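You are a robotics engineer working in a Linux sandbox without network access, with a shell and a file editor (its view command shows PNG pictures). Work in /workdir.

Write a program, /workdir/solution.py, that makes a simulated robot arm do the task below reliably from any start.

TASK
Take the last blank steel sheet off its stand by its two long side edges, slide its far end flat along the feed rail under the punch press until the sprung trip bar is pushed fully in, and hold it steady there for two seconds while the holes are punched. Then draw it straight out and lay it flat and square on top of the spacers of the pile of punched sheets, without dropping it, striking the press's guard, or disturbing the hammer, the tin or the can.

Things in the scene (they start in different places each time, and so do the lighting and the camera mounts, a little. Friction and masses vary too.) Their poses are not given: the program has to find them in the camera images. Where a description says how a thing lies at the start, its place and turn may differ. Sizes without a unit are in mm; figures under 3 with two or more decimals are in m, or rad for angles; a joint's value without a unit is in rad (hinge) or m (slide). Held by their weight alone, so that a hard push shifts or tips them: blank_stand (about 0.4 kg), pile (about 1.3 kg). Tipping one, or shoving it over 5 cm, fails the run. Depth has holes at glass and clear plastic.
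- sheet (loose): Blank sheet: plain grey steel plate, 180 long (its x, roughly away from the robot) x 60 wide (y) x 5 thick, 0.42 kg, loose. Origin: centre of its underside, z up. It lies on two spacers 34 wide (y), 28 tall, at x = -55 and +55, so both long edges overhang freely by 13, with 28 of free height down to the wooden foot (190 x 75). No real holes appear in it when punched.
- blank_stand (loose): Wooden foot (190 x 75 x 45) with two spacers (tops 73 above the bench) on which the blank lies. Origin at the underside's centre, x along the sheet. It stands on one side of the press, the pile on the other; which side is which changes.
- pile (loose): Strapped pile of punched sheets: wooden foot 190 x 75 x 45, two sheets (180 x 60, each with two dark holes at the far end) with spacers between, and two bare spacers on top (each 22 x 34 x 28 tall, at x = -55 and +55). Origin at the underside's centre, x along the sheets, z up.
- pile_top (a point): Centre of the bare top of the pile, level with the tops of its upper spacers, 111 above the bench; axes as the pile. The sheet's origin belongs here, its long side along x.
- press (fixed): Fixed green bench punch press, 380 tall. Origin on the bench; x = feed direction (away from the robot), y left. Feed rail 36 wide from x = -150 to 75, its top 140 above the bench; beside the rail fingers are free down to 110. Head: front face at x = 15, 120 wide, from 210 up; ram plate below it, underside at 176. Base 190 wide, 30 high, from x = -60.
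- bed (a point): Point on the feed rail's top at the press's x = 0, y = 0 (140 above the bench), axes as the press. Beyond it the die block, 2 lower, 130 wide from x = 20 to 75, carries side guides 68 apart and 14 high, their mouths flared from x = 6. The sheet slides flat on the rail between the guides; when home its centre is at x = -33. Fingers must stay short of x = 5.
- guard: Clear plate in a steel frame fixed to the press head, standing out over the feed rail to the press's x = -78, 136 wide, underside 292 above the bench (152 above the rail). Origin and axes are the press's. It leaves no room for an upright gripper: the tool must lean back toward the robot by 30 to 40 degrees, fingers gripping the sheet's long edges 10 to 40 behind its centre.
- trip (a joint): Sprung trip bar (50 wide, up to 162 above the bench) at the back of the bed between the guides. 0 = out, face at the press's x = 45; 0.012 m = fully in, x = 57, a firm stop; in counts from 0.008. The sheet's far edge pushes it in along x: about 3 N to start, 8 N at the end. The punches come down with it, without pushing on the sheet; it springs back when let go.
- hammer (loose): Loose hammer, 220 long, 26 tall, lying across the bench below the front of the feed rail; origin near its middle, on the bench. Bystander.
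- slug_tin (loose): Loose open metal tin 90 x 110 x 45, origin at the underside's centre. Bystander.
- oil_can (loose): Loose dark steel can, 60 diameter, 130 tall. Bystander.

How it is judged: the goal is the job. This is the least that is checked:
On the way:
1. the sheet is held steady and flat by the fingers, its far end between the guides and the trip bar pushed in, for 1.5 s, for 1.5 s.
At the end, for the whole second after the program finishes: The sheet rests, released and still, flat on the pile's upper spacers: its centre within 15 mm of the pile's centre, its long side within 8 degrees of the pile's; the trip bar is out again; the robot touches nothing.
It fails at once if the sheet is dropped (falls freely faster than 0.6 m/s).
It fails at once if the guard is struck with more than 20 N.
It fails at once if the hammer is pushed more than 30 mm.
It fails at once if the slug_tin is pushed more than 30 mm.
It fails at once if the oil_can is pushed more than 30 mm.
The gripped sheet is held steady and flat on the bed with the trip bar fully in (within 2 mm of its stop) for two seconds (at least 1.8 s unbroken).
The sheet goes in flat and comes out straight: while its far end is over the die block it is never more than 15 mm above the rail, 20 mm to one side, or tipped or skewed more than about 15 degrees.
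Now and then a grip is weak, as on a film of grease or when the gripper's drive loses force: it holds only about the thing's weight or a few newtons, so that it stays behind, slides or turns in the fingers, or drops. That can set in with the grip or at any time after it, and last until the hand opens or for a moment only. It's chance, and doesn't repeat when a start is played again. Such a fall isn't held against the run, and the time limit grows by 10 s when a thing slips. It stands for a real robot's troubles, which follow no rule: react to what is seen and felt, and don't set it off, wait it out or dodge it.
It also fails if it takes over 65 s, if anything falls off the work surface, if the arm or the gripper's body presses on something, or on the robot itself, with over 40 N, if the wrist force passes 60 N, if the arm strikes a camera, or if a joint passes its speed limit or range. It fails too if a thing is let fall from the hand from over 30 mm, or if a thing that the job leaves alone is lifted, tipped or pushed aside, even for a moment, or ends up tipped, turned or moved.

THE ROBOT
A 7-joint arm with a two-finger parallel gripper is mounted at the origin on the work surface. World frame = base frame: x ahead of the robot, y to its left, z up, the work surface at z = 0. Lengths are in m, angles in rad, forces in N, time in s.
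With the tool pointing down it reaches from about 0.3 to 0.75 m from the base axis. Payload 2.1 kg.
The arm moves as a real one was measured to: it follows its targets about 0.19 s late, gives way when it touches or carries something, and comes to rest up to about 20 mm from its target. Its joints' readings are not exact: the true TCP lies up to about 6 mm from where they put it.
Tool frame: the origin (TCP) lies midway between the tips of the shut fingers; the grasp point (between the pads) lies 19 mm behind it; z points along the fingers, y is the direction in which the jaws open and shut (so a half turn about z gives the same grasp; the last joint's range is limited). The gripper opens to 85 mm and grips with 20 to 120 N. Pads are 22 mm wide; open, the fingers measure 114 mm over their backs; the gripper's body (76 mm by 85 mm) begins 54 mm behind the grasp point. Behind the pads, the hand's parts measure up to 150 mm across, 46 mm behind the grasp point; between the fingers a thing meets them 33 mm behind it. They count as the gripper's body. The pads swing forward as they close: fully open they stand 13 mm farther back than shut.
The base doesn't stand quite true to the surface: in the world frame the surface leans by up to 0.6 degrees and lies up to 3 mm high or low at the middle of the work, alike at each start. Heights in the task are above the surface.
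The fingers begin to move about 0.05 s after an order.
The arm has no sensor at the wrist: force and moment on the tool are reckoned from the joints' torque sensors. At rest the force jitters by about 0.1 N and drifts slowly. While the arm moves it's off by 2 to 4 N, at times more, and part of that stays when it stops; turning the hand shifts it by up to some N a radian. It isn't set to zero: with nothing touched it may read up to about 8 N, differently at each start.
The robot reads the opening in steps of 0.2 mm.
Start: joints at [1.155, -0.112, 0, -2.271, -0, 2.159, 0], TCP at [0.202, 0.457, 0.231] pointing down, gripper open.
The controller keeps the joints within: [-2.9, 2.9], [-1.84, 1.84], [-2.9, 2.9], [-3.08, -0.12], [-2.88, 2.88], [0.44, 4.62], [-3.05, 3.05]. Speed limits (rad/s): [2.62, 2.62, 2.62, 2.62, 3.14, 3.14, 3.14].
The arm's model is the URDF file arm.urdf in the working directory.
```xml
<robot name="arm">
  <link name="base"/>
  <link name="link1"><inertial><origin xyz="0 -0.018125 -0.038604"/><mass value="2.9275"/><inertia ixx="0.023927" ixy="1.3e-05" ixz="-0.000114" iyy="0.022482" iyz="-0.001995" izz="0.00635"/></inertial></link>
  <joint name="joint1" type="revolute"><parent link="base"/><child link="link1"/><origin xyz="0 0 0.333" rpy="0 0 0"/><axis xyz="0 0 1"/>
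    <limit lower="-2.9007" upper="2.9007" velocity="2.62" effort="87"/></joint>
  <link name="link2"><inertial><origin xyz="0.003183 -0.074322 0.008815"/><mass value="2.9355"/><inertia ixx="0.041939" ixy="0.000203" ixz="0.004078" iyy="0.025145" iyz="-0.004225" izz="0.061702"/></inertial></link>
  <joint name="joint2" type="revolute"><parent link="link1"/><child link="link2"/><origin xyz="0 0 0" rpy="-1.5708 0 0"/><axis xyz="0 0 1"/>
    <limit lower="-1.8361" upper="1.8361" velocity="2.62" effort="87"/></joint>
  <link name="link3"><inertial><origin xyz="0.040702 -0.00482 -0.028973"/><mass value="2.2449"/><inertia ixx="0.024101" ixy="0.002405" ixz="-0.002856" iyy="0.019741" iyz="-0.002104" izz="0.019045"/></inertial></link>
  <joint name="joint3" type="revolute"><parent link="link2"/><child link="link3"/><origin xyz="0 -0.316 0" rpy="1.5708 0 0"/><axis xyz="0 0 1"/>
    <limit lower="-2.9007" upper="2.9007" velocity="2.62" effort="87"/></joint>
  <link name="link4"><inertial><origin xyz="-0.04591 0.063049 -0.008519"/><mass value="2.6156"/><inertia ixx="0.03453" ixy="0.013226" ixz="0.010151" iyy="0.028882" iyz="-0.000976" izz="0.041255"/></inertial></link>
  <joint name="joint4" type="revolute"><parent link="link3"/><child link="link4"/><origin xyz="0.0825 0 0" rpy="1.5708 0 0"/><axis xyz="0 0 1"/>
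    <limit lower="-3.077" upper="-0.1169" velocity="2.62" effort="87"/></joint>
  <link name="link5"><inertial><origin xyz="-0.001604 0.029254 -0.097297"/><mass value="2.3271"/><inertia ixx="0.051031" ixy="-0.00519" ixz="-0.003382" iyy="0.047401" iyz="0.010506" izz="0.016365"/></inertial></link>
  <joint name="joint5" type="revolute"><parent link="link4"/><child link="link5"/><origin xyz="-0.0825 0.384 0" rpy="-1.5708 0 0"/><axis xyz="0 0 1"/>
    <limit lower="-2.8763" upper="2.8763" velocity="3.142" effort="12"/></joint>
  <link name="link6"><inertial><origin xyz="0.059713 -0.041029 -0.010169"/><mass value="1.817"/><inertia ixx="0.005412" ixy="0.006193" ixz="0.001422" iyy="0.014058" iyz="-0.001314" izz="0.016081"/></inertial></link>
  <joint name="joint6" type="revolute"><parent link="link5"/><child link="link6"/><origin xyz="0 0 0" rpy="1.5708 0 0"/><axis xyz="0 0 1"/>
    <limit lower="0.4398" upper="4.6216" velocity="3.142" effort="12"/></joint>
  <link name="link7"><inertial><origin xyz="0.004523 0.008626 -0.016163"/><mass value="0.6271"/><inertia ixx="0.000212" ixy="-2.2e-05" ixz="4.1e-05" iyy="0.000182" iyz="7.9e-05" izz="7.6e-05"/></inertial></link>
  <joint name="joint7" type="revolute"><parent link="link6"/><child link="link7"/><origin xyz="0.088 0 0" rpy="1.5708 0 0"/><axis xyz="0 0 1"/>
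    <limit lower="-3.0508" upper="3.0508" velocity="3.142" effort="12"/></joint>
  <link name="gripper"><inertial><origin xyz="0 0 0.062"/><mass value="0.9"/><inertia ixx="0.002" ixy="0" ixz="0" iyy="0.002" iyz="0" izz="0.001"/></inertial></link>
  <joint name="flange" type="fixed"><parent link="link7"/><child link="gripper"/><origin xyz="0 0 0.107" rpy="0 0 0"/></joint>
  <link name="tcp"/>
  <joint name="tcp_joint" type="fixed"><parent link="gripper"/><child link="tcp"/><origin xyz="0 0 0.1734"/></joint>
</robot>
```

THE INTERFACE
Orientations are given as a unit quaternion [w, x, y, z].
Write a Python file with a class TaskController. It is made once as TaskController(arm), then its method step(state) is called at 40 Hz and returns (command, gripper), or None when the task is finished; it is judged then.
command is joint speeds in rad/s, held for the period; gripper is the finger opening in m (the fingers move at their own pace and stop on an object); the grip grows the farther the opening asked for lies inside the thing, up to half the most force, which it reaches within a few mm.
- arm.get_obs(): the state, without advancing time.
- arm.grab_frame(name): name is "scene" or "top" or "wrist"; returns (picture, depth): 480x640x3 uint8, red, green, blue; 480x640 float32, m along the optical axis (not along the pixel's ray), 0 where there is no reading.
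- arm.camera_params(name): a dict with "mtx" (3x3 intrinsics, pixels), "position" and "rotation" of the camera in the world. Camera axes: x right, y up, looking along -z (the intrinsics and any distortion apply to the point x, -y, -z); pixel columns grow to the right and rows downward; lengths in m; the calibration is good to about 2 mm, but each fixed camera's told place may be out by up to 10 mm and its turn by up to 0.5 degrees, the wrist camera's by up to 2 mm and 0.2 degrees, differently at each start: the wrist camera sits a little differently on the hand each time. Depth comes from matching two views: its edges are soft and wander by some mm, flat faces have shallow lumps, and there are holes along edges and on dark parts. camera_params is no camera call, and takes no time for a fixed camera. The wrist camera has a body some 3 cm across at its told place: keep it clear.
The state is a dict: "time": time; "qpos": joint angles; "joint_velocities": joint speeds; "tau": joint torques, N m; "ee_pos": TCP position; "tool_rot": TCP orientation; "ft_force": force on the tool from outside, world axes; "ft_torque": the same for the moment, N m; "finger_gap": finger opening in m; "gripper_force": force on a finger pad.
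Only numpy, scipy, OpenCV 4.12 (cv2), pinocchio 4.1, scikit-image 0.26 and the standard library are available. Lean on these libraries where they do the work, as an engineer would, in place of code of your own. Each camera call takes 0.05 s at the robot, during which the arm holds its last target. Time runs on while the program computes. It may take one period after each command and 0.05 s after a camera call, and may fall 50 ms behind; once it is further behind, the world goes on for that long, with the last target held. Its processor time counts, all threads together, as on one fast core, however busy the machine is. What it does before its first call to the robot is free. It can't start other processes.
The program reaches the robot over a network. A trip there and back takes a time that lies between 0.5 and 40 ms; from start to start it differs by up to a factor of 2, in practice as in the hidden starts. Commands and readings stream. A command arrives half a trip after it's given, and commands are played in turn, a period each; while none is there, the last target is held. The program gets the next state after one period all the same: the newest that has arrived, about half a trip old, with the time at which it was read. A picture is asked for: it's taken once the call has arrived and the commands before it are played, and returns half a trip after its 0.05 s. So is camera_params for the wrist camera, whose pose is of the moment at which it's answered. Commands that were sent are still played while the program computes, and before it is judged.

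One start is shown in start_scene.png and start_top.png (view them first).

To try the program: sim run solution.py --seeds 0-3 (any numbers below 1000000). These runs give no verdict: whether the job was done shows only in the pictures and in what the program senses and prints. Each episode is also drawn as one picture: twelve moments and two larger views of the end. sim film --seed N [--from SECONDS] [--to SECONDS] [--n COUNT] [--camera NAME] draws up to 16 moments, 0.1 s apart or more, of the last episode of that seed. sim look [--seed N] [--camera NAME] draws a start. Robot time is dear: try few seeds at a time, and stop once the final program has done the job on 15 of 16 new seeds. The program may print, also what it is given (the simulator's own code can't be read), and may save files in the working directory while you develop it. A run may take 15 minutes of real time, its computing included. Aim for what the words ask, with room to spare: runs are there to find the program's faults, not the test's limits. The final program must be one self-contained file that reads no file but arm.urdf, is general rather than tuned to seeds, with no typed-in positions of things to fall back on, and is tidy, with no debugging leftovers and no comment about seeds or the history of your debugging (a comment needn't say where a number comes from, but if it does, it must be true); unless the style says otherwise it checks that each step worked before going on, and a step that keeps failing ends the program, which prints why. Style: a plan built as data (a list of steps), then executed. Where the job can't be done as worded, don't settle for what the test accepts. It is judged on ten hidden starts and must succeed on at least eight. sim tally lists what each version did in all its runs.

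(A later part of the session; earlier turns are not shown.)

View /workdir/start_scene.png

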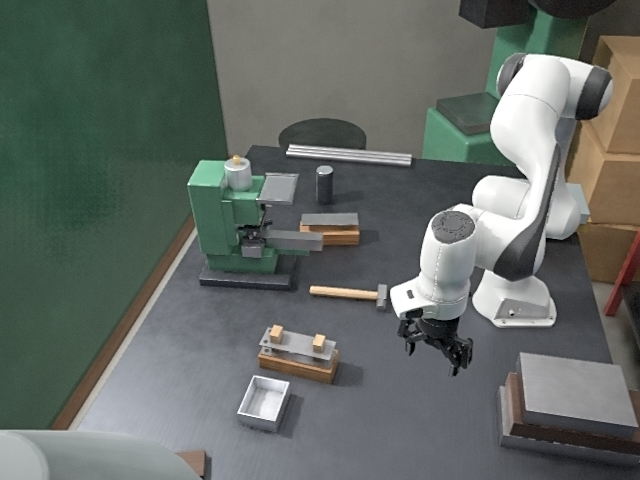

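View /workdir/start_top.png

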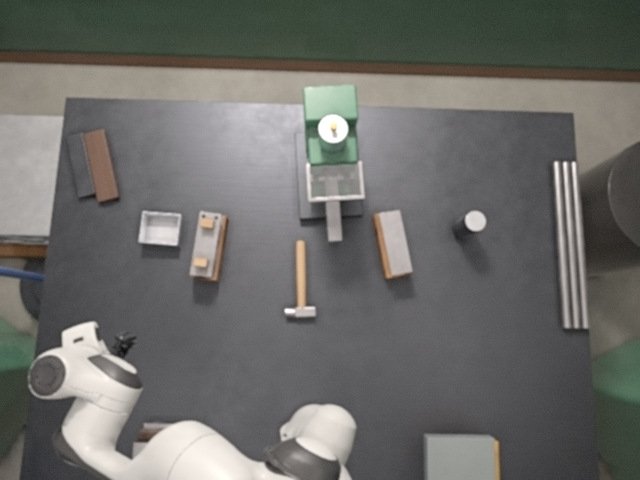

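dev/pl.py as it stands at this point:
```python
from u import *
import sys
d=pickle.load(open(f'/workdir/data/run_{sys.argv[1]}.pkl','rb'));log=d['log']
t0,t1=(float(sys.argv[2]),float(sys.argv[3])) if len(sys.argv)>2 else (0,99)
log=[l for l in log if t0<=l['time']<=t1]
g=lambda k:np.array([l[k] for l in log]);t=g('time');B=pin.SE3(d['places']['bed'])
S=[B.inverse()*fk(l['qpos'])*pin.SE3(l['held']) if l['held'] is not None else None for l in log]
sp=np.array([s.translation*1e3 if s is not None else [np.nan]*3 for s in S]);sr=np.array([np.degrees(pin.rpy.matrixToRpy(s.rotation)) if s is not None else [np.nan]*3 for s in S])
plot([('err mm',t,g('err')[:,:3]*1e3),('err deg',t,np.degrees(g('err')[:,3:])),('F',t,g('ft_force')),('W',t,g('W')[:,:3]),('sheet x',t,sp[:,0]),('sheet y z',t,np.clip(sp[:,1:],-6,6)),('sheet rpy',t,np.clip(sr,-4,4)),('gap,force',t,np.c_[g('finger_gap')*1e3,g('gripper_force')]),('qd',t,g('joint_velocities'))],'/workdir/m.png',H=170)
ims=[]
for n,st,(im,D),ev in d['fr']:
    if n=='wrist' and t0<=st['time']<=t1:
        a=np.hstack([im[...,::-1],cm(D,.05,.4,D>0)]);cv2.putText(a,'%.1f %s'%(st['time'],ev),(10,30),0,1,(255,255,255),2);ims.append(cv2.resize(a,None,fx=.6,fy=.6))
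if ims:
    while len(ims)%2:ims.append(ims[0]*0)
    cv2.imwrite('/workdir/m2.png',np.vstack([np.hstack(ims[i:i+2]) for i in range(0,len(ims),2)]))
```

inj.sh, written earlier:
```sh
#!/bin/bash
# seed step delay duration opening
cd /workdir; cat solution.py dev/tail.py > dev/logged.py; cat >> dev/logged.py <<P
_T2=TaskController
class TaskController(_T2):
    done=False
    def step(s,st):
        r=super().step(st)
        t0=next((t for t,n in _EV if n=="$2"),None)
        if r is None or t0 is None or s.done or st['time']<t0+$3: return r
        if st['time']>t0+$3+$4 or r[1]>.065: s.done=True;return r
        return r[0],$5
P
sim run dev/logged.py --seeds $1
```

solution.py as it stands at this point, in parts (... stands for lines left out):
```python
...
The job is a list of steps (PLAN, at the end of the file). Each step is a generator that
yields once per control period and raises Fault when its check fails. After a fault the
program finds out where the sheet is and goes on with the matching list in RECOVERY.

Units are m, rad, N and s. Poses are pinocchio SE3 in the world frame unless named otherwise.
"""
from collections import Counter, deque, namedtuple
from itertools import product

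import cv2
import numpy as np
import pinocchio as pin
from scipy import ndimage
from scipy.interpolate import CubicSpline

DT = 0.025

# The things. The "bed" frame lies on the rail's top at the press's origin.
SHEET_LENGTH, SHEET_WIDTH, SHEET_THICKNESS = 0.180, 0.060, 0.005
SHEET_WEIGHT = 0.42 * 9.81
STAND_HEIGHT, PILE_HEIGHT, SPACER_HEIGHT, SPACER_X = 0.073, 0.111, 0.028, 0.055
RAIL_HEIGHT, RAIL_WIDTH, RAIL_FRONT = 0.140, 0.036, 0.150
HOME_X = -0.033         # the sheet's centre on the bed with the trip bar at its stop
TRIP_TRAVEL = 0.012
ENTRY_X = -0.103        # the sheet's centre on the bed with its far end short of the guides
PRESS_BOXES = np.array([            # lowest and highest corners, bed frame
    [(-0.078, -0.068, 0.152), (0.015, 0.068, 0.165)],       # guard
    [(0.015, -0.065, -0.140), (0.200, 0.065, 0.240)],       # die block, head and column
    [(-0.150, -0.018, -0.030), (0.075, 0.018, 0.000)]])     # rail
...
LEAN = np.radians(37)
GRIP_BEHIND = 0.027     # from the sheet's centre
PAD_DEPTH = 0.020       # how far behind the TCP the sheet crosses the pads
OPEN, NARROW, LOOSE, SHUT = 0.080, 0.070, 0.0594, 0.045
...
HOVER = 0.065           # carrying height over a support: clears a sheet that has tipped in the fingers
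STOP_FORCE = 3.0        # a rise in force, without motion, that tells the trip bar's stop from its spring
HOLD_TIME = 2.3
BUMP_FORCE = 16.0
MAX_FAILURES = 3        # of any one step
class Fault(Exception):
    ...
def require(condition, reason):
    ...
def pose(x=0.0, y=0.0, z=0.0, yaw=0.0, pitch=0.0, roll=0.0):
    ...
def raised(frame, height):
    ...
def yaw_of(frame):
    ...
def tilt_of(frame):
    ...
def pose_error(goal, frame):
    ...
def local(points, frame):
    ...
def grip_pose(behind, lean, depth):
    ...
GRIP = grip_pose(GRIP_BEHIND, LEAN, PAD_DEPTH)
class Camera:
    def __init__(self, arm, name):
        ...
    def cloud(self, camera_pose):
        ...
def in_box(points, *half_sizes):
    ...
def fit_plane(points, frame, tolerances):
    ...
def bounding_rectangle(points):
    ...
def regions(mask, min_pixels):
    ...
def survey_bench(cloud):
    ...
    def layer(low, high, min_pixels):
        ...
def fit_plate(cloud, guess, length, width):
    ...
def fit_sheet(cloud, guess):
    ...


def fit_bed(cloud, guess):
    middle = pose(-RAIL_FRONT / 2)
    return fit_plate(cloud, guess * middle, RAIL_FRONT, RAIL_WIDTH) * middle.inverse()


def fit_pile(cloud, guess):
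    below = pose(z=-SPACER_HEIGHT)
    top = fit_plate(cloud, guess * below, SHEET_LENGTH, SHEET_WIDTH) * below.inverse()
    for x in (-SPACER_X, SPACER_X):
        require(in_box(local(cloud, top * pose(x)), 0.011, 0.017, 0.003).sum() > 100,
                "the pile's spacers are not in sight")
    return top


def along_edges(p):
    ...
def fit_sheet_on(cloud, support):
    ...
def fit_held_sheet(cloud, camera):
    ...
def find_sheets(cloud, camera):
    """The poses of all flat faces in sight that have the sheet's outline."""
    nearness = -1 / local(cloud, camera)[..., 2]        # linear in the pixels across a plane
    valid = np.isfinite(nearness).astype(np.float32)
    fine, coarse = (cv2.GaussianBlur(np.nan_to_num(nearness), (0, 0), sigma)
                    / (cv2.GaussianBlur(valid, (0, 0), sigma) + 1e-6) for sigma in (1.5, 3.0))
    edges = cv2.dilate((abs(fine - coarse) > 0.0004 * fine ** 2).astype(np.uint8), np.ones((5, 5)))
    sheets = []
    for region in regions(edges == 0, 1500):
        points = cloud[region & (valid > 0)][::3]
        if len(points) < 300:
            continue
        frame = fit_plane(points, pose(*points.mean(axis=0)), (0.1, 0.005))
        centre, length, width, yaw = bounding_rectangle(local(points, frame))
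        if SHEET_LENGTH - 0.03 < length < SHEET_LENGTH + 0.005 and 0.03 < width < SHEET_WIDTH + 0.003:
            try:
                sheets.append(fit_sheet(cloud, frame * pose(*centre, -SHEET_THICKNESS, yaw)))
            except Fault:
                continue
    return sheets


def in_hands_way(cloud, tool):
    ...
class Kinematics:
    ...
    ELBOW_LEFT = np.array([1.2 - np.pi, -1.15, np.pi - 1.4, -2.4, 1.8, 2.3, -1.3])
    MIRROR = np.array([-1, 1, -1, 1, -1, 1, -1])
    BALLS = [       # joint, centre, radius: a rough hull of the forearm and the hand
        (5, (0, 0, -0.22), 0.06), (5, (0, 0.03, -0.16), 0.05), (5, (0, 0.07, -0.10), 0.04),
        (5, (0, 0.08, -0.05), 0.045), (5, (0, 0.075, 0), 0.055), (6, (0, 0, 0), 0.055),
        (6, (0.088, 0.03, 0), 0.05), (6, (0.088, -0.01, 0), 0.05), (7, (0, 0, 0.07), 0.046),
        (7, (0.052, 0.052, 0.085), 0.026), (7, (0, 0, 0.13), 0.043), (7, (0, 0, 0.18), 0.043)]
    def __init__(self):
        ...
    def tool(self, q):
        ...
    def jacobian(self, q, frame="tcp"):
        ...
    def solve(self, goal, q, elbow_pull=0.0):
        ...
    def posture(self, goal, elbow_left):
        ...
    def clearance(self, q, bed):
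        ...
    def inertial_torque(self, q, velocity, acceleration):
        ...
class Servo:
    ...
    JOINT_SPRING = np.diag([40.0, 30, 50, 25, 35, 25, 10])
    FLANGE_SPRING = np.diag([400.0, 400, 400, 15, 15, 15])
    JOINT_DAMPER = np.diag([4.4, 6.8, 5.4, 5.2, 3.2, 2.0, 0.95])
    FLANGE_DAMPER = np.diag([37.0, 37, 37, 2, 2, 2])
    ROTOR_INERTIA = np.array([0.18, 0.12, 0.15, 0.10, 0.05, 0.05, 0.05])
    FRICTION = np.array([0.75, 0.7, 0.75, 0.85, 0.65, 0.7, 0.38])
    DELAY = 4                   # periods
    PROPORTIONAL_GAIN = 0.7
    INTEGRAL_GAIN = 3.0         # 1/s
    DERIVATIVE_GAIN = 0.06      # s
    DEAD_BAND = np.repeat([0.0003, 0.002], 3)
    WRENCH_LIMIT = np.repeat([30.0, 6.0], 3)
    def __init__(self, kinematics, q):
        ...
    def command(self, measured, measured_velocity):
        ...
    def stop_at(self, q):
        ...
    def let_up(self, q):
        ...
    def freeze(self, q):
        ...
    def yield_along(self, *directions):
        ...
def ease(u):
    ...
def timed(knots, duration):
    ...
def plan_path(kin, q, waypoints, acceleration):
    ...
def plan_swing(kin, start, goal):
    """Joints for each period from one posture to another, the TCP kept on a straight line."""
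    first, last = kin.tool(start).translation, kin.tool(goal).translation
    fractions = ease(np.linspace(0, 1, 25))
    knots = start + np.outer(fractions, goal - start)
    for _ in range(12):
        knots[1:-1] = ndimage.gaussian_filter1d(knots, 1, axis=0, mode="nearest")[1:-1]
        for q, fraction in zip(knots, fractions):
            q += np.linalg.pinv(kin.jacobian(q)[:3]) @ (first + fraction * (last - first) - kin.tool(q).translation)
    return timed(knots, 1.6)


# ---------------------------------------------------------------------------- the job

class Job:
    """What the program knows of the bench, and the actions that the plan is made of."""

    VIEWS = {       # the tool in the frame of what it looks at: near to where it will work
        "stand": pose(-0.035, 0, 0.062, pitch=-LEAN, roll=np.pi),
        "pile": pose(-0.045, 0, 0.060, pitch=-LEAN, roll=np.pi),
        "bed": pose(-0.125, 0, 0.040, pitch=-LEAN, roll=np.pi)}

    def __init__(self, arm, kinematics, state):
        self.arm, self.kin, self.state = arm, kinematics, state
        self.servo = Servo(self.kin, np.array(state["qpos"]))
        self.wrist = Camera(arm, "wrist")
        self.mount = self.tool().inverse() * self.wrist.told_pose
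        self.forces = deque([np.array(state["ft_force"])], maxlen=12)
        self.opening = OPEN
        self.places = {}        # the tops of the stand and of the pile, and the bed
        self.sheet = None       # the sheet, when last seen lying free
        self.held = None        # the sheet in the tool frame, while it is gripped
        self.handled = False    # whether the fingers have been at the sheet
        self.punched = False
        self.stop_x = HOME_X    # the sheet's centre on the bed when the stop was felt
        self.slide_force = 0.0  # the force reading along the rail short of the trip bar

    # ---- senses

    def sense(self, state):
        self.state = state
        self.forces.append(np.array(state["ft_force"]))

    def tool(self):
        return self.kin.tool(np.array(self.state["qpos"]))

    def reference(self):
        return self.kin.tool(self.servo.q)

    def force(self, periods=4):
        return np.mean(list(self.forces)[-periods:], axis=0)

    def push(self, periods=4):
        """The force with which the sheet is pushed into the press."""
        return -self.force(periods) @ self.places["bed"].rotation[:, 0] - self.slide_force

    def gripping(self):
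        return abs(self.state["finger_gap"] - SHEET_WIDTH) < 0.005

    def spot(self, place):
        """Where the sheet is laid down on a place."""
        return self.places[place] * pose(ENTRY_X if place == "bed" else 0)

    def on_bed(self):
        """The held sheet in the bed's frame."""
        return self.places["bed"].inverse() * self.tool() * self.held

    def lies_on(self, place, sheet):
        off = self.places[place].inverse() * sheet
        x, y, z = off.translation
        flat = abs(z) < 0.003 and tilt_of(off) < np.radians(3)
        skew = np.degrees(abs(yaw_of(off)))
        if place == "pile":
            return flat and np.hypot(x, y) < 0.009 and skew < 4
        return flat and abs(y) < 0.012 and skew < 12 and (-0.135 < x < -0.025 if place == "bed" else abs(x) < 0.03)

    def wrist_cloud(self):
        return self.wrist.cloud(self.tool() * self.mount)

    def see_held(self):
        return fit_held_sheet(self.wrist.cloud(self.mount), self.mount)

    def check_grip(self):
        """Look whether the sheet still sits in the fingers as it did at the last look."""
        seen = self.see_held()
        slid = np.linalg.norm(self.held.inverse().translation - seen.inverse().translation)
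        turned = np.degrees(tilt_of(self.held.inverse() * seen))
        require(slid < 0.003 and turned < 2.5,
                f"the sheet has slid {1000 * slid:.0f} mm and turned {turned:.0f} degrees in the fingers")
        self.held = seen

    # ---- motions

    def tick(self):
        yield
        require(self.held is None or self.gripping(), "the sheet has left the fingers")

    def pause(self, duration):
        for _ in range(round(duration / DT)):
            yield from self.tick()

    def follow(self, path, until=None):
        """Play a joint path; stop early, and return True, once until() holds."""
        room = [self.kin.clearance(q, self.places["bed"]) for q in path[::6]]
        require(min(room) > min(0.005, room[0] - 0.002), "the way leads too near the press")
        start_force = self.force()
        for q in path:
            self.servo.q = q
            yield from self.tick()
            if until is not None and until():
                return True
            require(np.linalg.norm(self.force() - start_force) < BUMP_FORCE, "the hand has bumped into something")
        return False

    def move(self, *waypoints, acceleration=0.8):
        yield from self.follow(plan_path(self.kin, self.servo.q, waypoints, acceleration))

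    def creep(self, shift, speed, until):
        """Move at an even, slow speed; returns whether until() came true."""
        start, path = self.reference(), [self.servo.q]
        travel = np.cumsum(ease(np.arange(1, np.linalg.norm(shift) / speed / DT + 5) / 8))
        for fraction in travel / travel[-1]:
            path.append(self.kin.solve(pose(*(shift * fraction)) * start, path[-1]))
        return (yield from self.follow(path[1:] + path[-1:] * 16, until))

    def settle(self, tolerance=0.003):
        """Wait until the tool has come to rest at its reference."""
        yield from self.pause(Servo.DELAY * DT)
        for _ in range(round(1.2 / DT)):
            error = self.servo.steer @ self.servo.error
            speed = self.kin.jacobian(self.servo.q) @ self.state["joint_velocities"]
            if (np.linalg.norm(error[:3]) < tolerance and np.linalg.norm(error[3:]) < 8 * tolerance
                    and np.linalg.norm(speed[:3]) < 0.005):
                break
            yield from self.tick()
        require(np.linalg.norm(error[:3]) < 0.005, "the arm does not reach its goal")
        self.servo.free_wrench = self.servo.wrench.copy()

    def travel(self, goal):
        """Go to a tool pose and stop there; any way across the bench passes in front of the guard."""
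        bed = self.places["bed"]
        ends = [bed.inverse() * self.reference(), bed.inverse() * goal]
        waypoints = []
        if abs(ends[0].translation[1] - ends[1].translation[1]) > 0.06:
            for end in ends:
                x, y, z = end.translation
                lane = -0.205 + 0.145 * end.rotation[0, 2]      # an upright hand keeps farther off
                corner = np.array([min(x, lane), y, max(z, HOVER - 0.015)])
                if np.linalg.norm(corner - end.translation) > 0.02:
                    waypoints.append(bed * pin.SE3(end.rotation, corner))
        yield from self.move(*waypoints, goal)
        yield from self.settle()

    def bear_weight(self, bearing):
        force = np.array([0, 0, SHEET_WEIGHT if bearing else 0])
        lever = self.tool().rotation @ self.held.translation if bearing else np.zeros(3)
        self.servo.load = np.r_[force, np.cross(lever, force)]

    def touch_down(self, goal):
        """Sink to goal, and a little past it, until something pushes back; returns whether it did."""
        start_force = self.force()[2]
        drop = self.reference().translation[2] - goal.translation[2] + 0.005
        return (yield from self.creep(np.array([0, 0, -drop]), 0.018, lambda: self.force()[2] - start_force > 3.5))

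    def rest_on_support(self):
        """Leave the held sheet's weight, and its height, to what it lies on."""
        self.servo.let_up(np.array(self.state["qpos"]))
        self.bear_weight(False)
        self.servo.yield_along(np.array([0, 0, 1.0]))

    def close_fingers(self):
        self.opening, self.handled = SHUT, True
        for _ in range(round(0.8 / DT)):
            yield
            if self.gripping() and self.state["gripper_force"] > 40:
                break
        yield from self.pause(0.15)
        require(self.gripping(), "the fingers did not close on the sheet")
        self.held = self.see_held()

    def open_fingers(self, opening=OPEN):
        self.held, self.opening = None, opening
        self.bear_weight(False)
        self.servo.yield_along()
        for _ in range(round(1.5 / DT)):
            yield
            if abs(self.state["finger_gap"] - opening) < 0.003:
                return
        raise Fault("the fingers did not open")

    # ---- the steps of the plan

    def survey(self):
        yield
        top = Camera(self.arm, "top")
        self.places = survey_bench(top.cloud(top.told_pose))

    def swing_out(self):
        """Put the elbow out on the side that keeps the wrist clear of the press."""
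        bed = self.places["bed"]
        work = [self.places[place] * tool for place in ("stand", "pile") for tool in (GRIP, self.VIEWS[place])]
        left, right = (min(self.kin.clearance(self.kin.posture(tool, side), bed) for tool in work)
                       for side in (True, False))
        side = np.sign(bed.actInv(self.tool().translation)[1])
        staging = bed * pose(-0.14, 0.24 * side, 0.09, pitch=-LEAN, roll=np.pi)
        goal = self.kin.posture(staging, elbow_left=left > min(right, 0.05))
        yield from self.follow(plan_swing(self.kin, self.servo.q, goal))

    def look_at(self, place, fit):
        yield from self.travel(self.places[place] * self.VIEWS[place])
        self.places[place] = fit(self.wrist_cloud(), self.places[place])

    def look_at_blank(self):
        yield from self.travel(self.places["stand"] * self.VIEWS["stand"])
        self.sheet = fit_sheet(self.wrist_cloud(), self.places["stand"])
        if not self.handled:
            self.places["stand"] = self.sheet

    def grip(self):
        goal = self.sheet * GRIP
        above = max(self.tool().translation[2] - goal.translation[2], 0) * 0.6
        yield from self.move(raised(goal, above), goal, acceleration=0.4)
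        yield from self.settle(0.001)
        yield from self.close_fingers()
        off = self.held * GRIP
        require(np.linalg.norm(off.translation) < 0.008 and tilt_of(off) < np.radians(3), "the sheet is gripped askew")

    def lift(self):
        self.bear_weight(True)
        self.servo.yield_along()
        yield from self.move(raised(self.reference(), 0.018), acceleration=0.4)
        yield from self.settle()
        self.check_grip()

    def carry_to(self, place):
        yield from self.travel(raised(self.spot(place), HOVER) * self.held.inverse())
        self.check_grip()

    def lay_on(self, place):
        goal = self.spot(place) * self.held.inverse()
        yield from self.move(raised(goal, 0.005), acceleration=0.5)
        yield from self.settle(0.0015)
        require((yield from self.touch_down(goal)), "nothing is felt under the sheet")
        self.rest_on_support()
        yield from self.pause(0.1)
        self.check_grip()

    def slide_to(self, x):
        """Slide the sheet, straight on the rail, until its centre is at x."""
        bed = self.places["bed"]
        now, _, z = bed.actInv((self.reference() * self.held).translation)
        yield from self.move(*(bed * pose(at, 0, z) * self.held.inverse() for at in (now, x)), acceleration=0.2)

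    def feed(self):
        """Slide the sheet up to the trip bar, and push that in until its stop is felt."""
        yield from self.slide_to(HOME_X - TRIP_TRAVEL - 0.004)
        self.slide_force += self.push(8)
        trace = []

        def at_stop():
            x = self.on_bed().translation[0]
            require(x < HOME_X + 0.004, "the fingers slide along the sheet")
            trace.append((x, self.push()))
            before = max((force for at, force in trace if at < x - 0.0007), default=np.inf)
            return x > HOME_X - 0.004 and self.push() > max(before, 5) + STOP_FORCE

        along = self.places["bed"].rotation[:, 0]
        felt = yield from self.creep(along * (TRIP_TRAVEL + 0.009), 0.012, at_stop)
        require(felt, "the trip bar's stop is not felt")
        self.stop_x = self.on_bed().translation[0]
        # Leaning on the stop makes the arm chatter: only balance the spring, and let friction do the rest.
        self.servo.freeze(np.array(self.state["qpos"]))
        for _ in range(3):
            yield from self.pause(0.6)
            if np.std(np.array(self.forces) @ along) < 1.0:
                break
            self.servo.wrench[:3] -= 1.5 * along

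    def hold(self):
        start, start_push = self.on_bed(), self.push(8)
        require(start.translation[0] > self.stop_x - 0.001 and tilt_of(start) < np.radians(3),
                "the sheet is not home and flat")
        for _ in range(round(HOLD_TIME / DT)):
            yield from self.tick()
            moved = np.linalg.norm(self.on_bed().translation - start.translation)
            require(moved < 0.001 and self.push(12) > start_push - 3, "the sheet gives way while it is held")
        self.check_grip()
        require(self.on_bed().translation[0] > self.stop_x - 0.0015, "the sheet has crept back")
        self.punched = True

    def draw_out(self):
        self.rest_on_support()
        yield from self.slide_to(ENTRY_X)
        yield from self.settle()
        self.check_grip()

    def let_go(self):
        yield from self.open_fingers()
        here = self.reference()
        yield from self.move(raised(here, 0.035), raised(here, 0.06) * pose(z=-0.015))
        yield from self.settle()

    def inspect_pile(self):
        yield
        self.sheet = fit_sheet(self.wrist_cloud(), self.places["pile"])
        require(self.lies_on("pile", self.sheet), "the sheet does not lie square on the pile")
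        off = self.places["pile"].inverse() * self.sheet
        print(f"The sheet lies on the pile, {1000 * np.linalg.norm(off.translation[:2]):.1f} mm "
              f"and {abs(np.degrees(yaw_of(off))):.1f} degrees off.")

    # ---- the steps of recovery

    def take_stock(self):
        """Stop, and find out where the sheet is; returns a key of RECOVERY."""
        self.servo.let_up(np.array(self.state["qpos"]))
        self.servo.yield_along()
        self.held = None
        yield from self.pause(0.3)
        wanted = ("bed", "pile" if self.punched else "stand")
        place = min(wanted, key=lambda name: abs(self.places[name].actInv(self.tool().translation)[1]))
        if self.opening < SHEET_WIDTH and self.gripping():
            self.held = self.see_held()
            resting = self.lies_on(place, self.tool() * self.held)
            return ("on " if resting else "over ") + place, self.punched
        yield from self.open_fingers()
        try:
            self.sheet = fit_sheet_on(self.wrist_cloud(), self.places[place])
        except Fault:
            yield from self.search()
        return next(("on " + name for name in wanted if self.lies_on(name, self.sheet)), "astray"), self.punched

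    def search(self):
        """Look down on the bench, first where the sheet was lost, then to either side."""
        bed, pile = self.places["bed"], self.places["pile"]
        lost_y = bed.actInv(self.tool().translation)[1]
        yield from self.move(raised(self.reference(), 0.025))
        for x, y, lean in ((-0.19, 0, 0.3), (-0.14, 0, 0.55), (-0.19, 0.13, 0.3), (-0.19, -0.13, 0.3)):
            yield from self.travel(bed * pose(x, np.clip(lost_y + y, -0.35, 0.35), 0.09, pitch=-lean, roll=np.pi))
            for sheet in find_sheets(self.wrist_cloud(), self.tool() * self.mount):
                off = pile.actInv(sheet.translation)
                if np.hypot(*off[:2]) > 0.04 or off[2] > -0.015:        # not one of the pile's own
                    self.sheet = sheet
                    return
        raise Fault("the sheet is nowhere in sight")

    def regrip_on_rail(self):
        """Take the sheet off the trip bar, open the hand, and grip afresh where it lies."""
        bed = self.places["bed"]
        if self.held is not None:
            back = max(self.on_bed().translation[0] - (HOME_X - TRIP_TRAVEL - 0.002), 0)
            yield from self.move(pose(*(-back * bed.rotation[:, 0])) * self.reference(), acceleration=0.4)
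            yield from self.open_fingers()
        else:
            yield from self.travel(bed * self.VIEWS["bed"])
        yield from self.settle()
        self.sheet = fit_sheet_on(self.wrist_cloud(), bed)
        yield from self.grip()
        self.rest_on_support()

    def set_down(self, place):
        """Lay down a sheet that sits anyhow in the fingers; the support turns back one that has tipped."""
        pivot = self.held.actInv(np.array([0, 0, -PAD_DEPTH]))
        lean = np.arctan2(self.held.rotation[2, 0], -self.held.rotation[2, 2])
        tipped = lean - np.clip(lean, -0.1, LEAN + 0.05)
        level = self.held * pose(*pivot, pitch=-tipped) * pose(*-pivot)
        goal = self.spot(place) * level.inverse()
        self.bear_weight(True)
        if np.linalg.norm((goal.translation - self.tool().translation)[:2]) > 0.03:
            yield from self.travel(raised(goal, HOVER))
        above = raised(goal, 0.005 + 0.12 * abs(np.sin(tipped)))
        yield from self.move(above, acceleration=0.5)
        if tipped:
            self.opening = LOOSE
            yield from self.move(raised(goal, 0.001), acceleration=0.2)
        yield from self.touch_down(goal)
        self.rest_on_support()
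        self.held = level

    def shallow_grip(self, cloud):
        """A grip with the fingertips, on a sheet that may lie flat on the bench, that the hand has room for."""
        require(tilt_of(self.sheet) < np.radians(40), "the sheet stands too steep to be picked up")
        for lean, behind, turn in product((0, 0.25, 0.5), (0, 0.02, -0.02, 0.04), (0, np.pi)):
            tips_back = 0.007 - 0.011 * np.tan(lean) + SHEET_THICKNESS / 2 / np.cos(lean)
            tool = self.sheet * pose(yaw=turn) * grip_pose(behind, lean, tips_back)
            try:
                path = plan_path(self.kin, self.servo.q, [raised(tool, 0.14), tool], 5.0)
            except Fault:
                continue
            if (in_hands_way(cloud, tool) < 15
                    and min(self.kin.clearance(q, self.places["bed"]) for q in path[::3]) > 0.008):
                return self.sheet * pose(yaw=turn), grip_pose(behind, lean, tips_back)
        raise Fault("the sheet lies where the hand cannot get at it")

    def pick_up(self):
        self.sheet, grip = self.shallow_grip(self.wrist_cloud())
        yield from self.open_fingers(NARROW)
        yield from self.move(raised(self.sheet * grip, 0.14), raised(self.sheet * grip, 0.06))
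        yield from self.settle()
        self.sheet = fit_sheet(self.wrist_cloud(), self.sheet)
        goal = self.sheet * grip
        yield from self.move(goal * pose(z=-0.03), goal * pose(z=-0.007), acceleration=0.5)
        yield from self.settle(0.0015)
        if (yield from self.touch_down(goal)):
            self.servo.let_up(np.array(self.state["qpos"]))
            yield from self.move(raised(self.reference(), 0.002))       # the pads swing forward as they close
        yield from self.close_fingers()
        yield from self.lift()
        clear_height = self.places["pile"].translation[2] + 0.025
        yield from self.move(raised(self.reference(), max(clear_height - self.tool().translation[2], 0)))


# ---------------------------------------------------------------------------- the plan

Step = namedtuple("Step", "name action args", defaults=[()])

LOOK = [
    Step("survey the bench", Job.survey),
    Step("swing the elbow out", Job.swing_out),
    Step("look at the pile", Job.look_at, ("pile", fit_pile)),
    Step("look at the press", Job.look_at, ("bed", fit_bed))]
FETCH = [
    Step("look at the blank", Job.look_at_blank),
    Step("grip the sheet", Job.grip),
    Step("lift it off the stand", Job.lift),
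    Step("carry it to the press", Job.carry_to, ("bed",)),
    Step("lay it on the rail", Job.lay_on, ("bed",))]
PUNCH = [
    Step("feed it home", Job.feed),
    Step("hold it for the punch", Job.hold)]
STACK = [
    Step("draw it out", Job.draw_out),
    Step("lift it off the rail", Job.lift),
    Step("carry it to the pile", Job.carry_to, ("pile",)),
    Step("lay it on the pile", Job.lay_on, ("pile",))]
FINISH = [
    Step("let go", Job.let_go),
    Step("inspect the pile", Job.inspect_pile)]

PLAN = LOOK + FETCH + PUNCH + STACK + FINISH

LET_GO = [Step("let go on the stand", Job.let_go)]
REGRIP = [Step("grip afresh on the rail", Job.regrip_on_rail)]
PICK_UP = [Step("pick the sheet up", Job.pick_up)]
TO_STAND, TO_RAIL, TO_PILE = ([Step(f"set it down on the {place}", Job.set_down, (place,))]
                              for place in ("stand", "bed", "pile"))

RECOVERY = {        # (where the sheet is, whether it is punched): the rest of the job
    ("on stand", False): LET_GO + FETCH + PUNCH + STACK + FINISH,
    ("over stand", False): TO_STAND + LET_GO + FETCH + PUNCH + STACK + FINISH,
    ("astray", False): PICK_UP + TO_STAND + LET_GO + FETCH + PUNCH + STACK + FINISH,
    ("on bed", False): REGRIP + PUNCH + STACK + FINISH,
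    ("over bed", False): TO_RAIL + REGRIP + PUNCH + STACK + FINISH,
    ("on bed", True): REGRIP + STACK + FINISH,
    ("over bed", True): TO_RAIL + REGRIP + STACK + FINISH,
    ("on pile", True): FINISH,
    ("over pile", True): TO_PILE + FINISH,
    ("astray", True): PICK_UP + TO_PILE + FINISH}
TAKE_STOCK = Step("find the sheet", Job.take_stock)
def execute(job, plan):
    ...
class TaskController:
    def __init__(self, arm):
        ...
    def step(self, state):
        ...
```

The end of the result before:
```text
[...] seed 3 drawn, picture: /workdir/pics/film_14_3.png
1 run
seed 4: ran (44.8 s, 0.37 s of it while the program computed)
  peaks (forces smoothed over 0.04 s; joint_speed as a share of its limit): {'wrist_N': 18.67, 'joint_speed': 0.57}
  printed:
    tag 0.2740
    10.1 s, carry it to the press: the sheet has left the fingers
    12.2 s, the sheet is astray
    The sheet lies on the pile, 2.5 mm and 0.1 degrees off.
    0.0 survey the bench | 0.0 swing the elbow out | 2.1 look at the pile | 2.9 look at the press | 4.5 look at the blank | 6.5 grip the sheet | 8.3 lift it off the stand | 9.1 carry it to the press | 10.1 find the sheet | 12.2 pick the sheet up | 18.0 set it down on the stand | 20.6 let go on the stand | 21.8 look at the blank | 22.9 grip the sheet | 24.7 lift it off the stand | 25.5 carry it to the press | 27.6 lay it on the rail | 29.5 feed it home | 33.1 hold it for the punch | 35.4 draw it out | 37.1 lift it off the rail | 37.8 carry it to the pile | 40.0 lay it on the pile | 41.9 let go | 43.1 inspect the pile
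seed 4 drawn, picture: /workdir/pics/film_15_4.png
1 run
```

```bash
cd /workdir; sim film --seed 4 --from 9.5 --to 22 --n 16 --camera scene; cd dev; python3 pl.py 0.2996 8 14; cp ../m.png ../m1.png;  python3 pl.py 0.2740 9 23
```

View /workdir/m1.png

View /workdir/m2.png

```text
picture: /workdir/pics/part_0_4.png
/workdir/dev/u.py:20: RuntimeWarning: invalid value encountered in cast
  for i in range(Y.shape[1]): cv2.polylines(im,[np.c_[X(t),Z(np.nan_to_num(Y[:,i]))].astype(np.int32)],False,cols[i%7],1,16)
```

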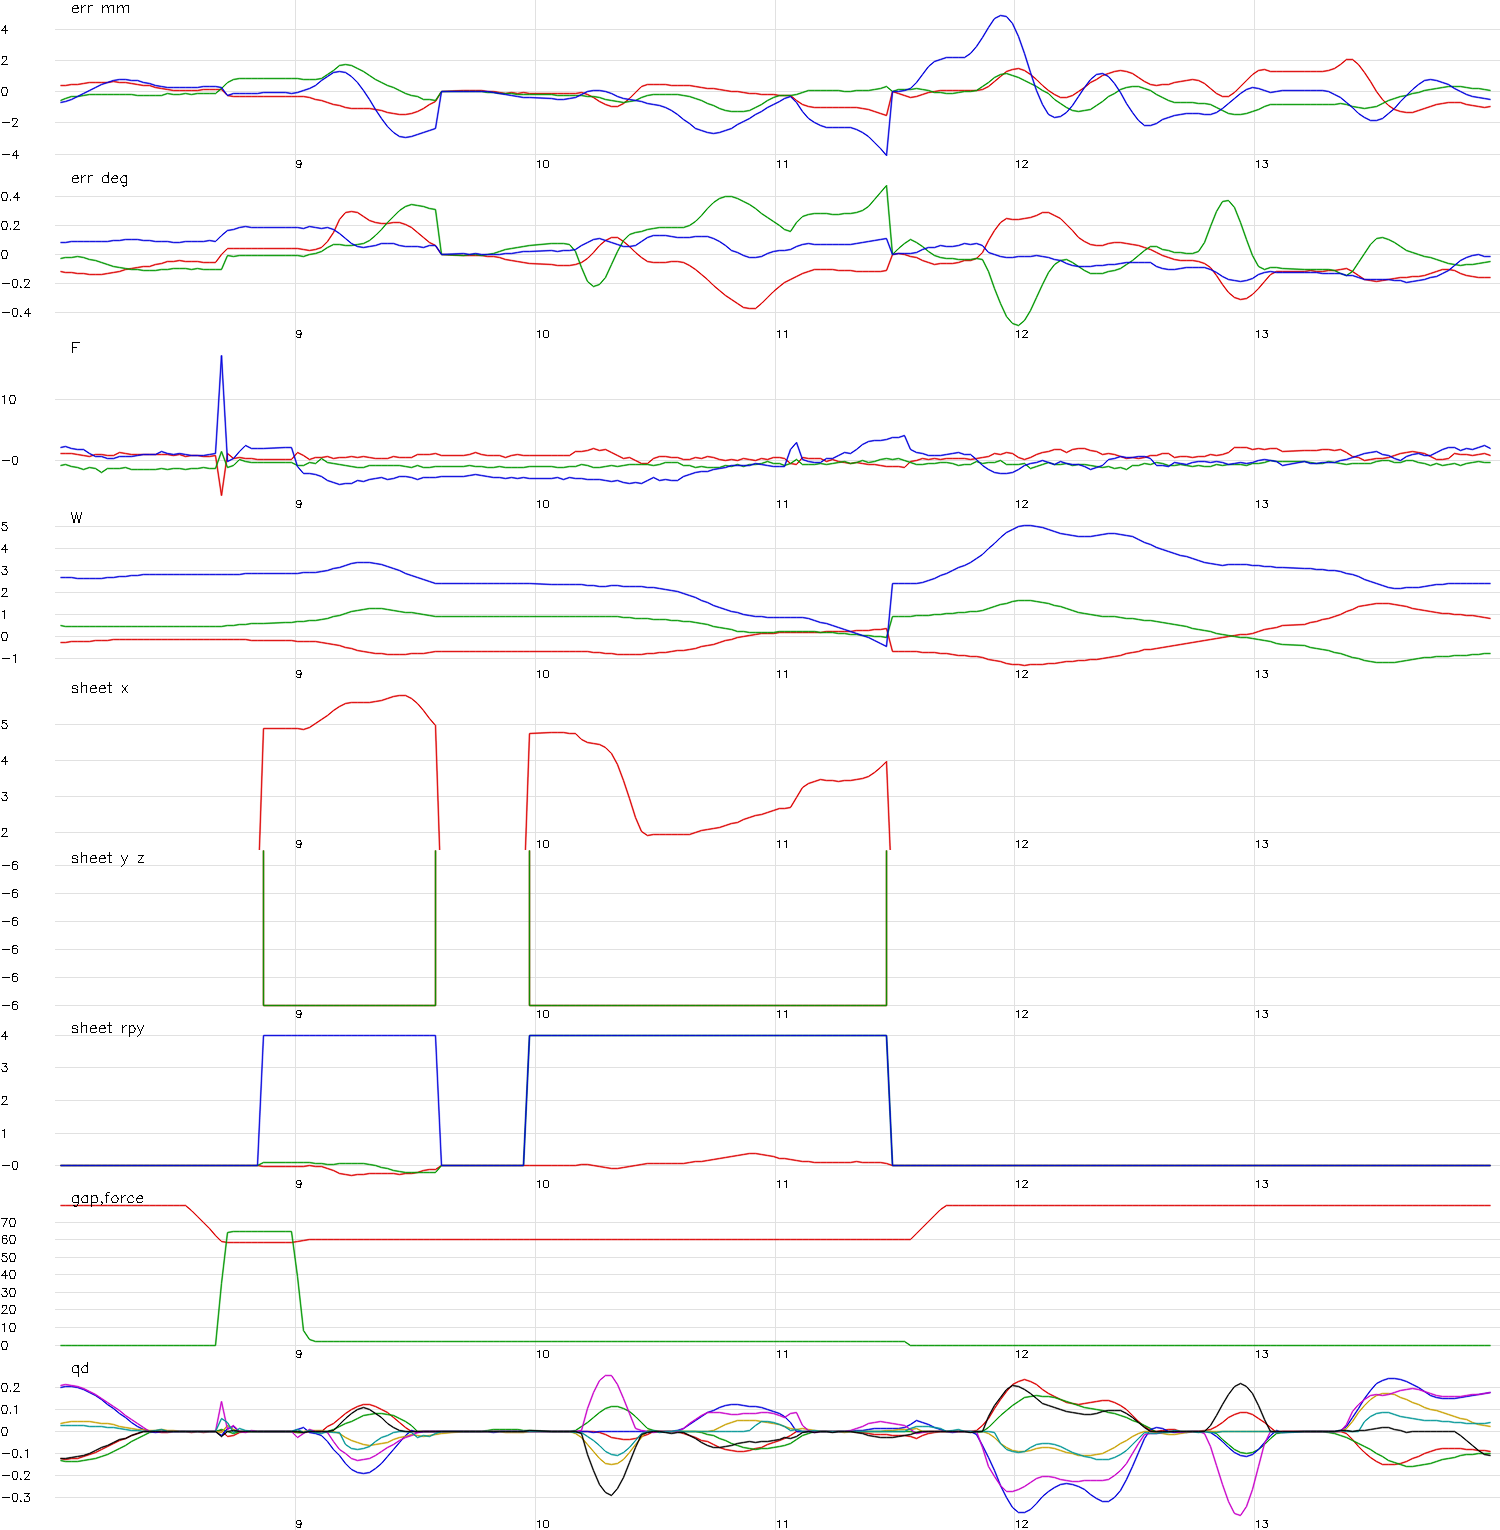

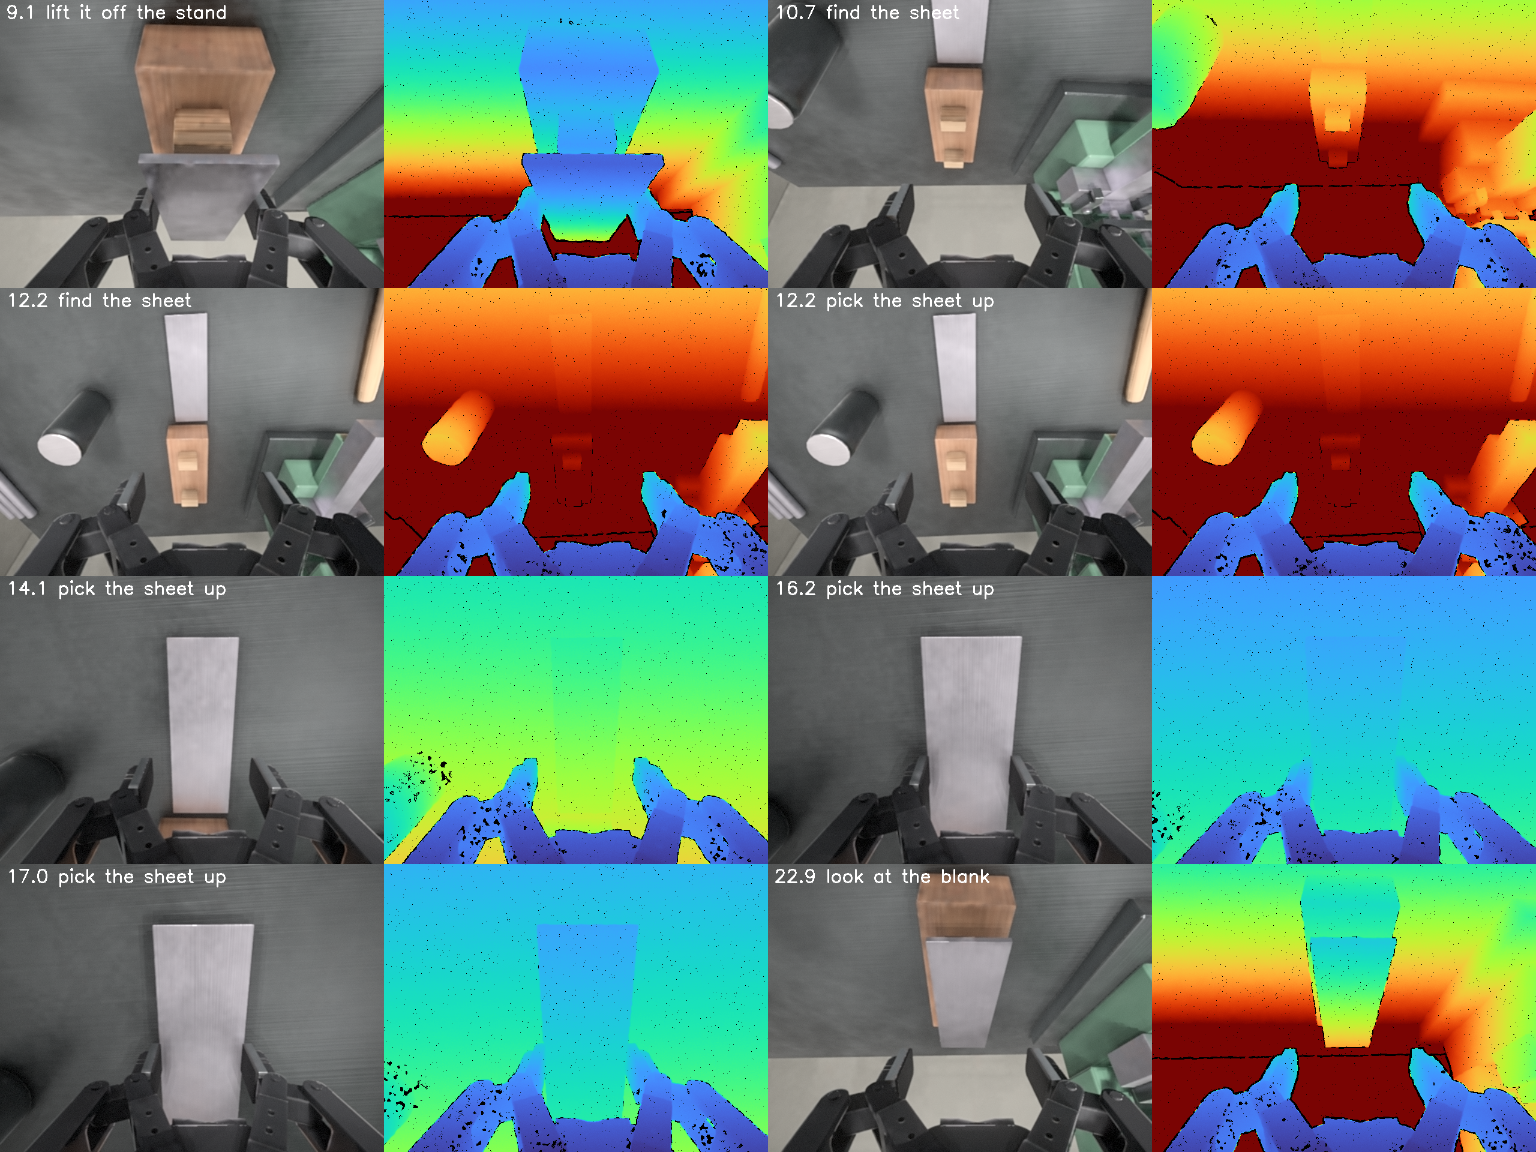

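```bash
cd /workdir; python3 - <<'E'
s=open('solution.py').read()
def between(s,a,b,new):
    i=s.index(a);j=s.index(b,i) if b else len(s);return s[:i]+new+s[j:]
s=between(s,"    def close_fingers","    def open_fingers",'''    def close_fingers(self):
        """Close, slowly over the last millimetres, and look how the sheet sits in the fingers."""
        self.handled = True
        for self.opening in np.linspace(SHEET_WIDTH + 0.008, SHEET_WIDTH - 0.002, round(0.45 / DT)):
            yield
        self.opening = SHUT
        yield from self.pause(0.25)
        require(self.gripping(), "the fingers did not close on the sheet")
        self.held = self.see_held()

''')
s=s.replace('''        for self.opening in np.linspace(SHEET_WIDTH + 0.008, SHEET_WIDTH - 0.002, round(0.45 / DT)):
            yield
''','''        for opening in np.linspace(SHEET_WIDTH + 0.008, SHEET_WIDTH - 0.002, round(0.45 / DT)):
            self.opening = opening
            yield
''')
s=s.replace('''def fit_pile(''','''def fit_empty_stand(cloud, guess):
    below = pose(z=-SPACER_HEIGHT)
    return fit_plate(cloud, guess * below, FOOT_LENGTH, FOOT_WIDTH) * below.inverse()


def fit_pile(''')
s=s.replace("RAIL_HEIGHT, RAIL_WIDTH, RAIL_FRONT =","FOOT_LENGTH, FOOT_WIDTH = 0.190, 0.075\nRAIL_HEIGHT, RAIL_WIDTH, RAIL_FRONT =")
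s=s.replace('''    def regrip_on_rail''','''    def check_stand(self):
        """A falling sheet may have shifted the stand; if the stand is hidden, its old pose stays."""
        yield
        with suppress(Fault):
            stand = fit_empty_stand(self.wrist_cloud(), self.places["stand"])
            if 0.005 < np.linalg.norm(stand.translation - self.places["stand"].translation) < 0.04:
                self.places["stand"] = stand

    def regrip_on_rail''')
s=s.replace("from itertools import","from contextlib import suppress\nfrom itertools import")
s=s.replace('''            try:
                sheets.append(fit_sheet(cloud, frame * pose(*centre, -SHEET_THICKNESS, yaw)))
            except Fault:
                continue
''','''            with suppress(Fault):
                sheets.append(fit_sheet(cloud, frame * pose(*centre, -SHEET_THICKNESS, yaw)))
''')
s=s.replace('PICK_UP = [','CHECK_STAND = [Step("check the stand", Job.check_stand)]\nPICK_UP = [').replace('("astray", False): PICK_UP','("astray", False): CHECK_STAND + PICK_UP')
open('solution.py','w').write(s)
E
dev/inj.sh 5 "feed it home" 0 99 0.0599 &
sleep 3; wait; dev/inj.sh 6 "carry it to the press" 0.8 0.5 0.05978; dev/inj.sh 7 "carry it to the pile" 0.5 99 0.05975
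```

```text
seed 5: ran (34.15 s)
  peaks (forces smoothed over 0.04 s; joint_speed as a share of its limit): {'wrist_N': 20.73, 'joint_speed': 0.55}
  printed:
    tag 0.2841
    17.4 s, feed it home: the fingers slide along the sheet
    17.8 s, the sheet is on bed
    The sheet lies on the pile, 2.6 mm and 0.2 degrees off.
    0.0 survey the bench | 0.0 swing the elbow out | 2.2 look at the pile | 4.1 look at the press | 5.5 look at the blank | 7.4 grip the sheet | 9.5 lift it off the stand | 10.2 carry it to the press | 12.3 lay it on the rail | 14.1 feed it home | 17.4 find the sheet | 17.8 grip afresh on the rail | 20.2 feed it home | 23.0 hold it for the punch | 25.3 draw it out | 27.0 lift it off the rail | 27.7 carry it to the pile | 29.8 lay it on the pile | 31.5 let go | 32.8 inspect the pile
seed 5 drawn, picture: /workdir/pics/film_16_5.png
1 run
seed 6: ran (33.7 s, 0.05 s of it while the program computed)
  peaks (forces smoothed over 0.04 s; joint_speed as a share of its limit): {'wrist_N': 16.11, 'joint_speed': 0.55}
  printed:
    tag 0.3095
    13.8 s, carry it to the press: the sheet has slid 7 mm and turned 15 degrees in the fingers
    14.1 s, the sheet is over bed
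    The sheet lies on the pile, 2.7 mm and 0.0 degrees off.
    0.0 survey the bench | 0.0 swing the elbow out | 2.2 look at the pile | 4.8 look at the press | 6.8 look at the blank | 8.8 grip the sheet | 10.9 lift it off the stand | 11.7 carry it to the press | 13.8 find the sheet | 14.1 set it down on the bed | 16.2 grip afresh on the rail | 18.2 feed it home | 22.1 hold it for the punch | 24.4 draw it out | 26.1 lift it off the rail | 26.8 carry it to the pile | 29.2 lay it on the pile | 31.0 let go | 32.3 inspect the pile
seed 6 drawn, picture: /workdir/pics/film_17_6.png
1 run
seed 7: ran (30.15 s, 0.11 s of it while the program computed)
  peaks (forces smoothed over 0.04 s; joint_speed as a share of its limit): {'wrist_N': 17.47, 'joint_speed': 0.55}
  printed:
    tag 0.2678
    25.2 s, carry it to the pile: the sheet has slid 2 mm and turned 5 degrees in the fingers
    25.6 s, the sheet is over pile
    The sheet lies on the pile, 2.1 mm and 0.2 degrees off.
    0.0 survey the bench | 0.0 swing the elbow out | 2.2 look at the pile | 3.1 look at the press | 4.7 look at the blank | 7.2 grip the sheet | 9.3 lift it off the stand | 10.1 carry it to the press | 12.7 lay it on the rail | 14.5 feed it home | 18.2 hold it for the punch | 20.5 draw it out | 22.2 lift it off the rail | 22.9 carry it to the pile | 25.2 find the sheet | 25.6 set it down on the pile | 27.5 let go | 28.6 inspect the pile
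seed 7 drawn, picture: /workdir/pics/film_18_7.png
1 run
```

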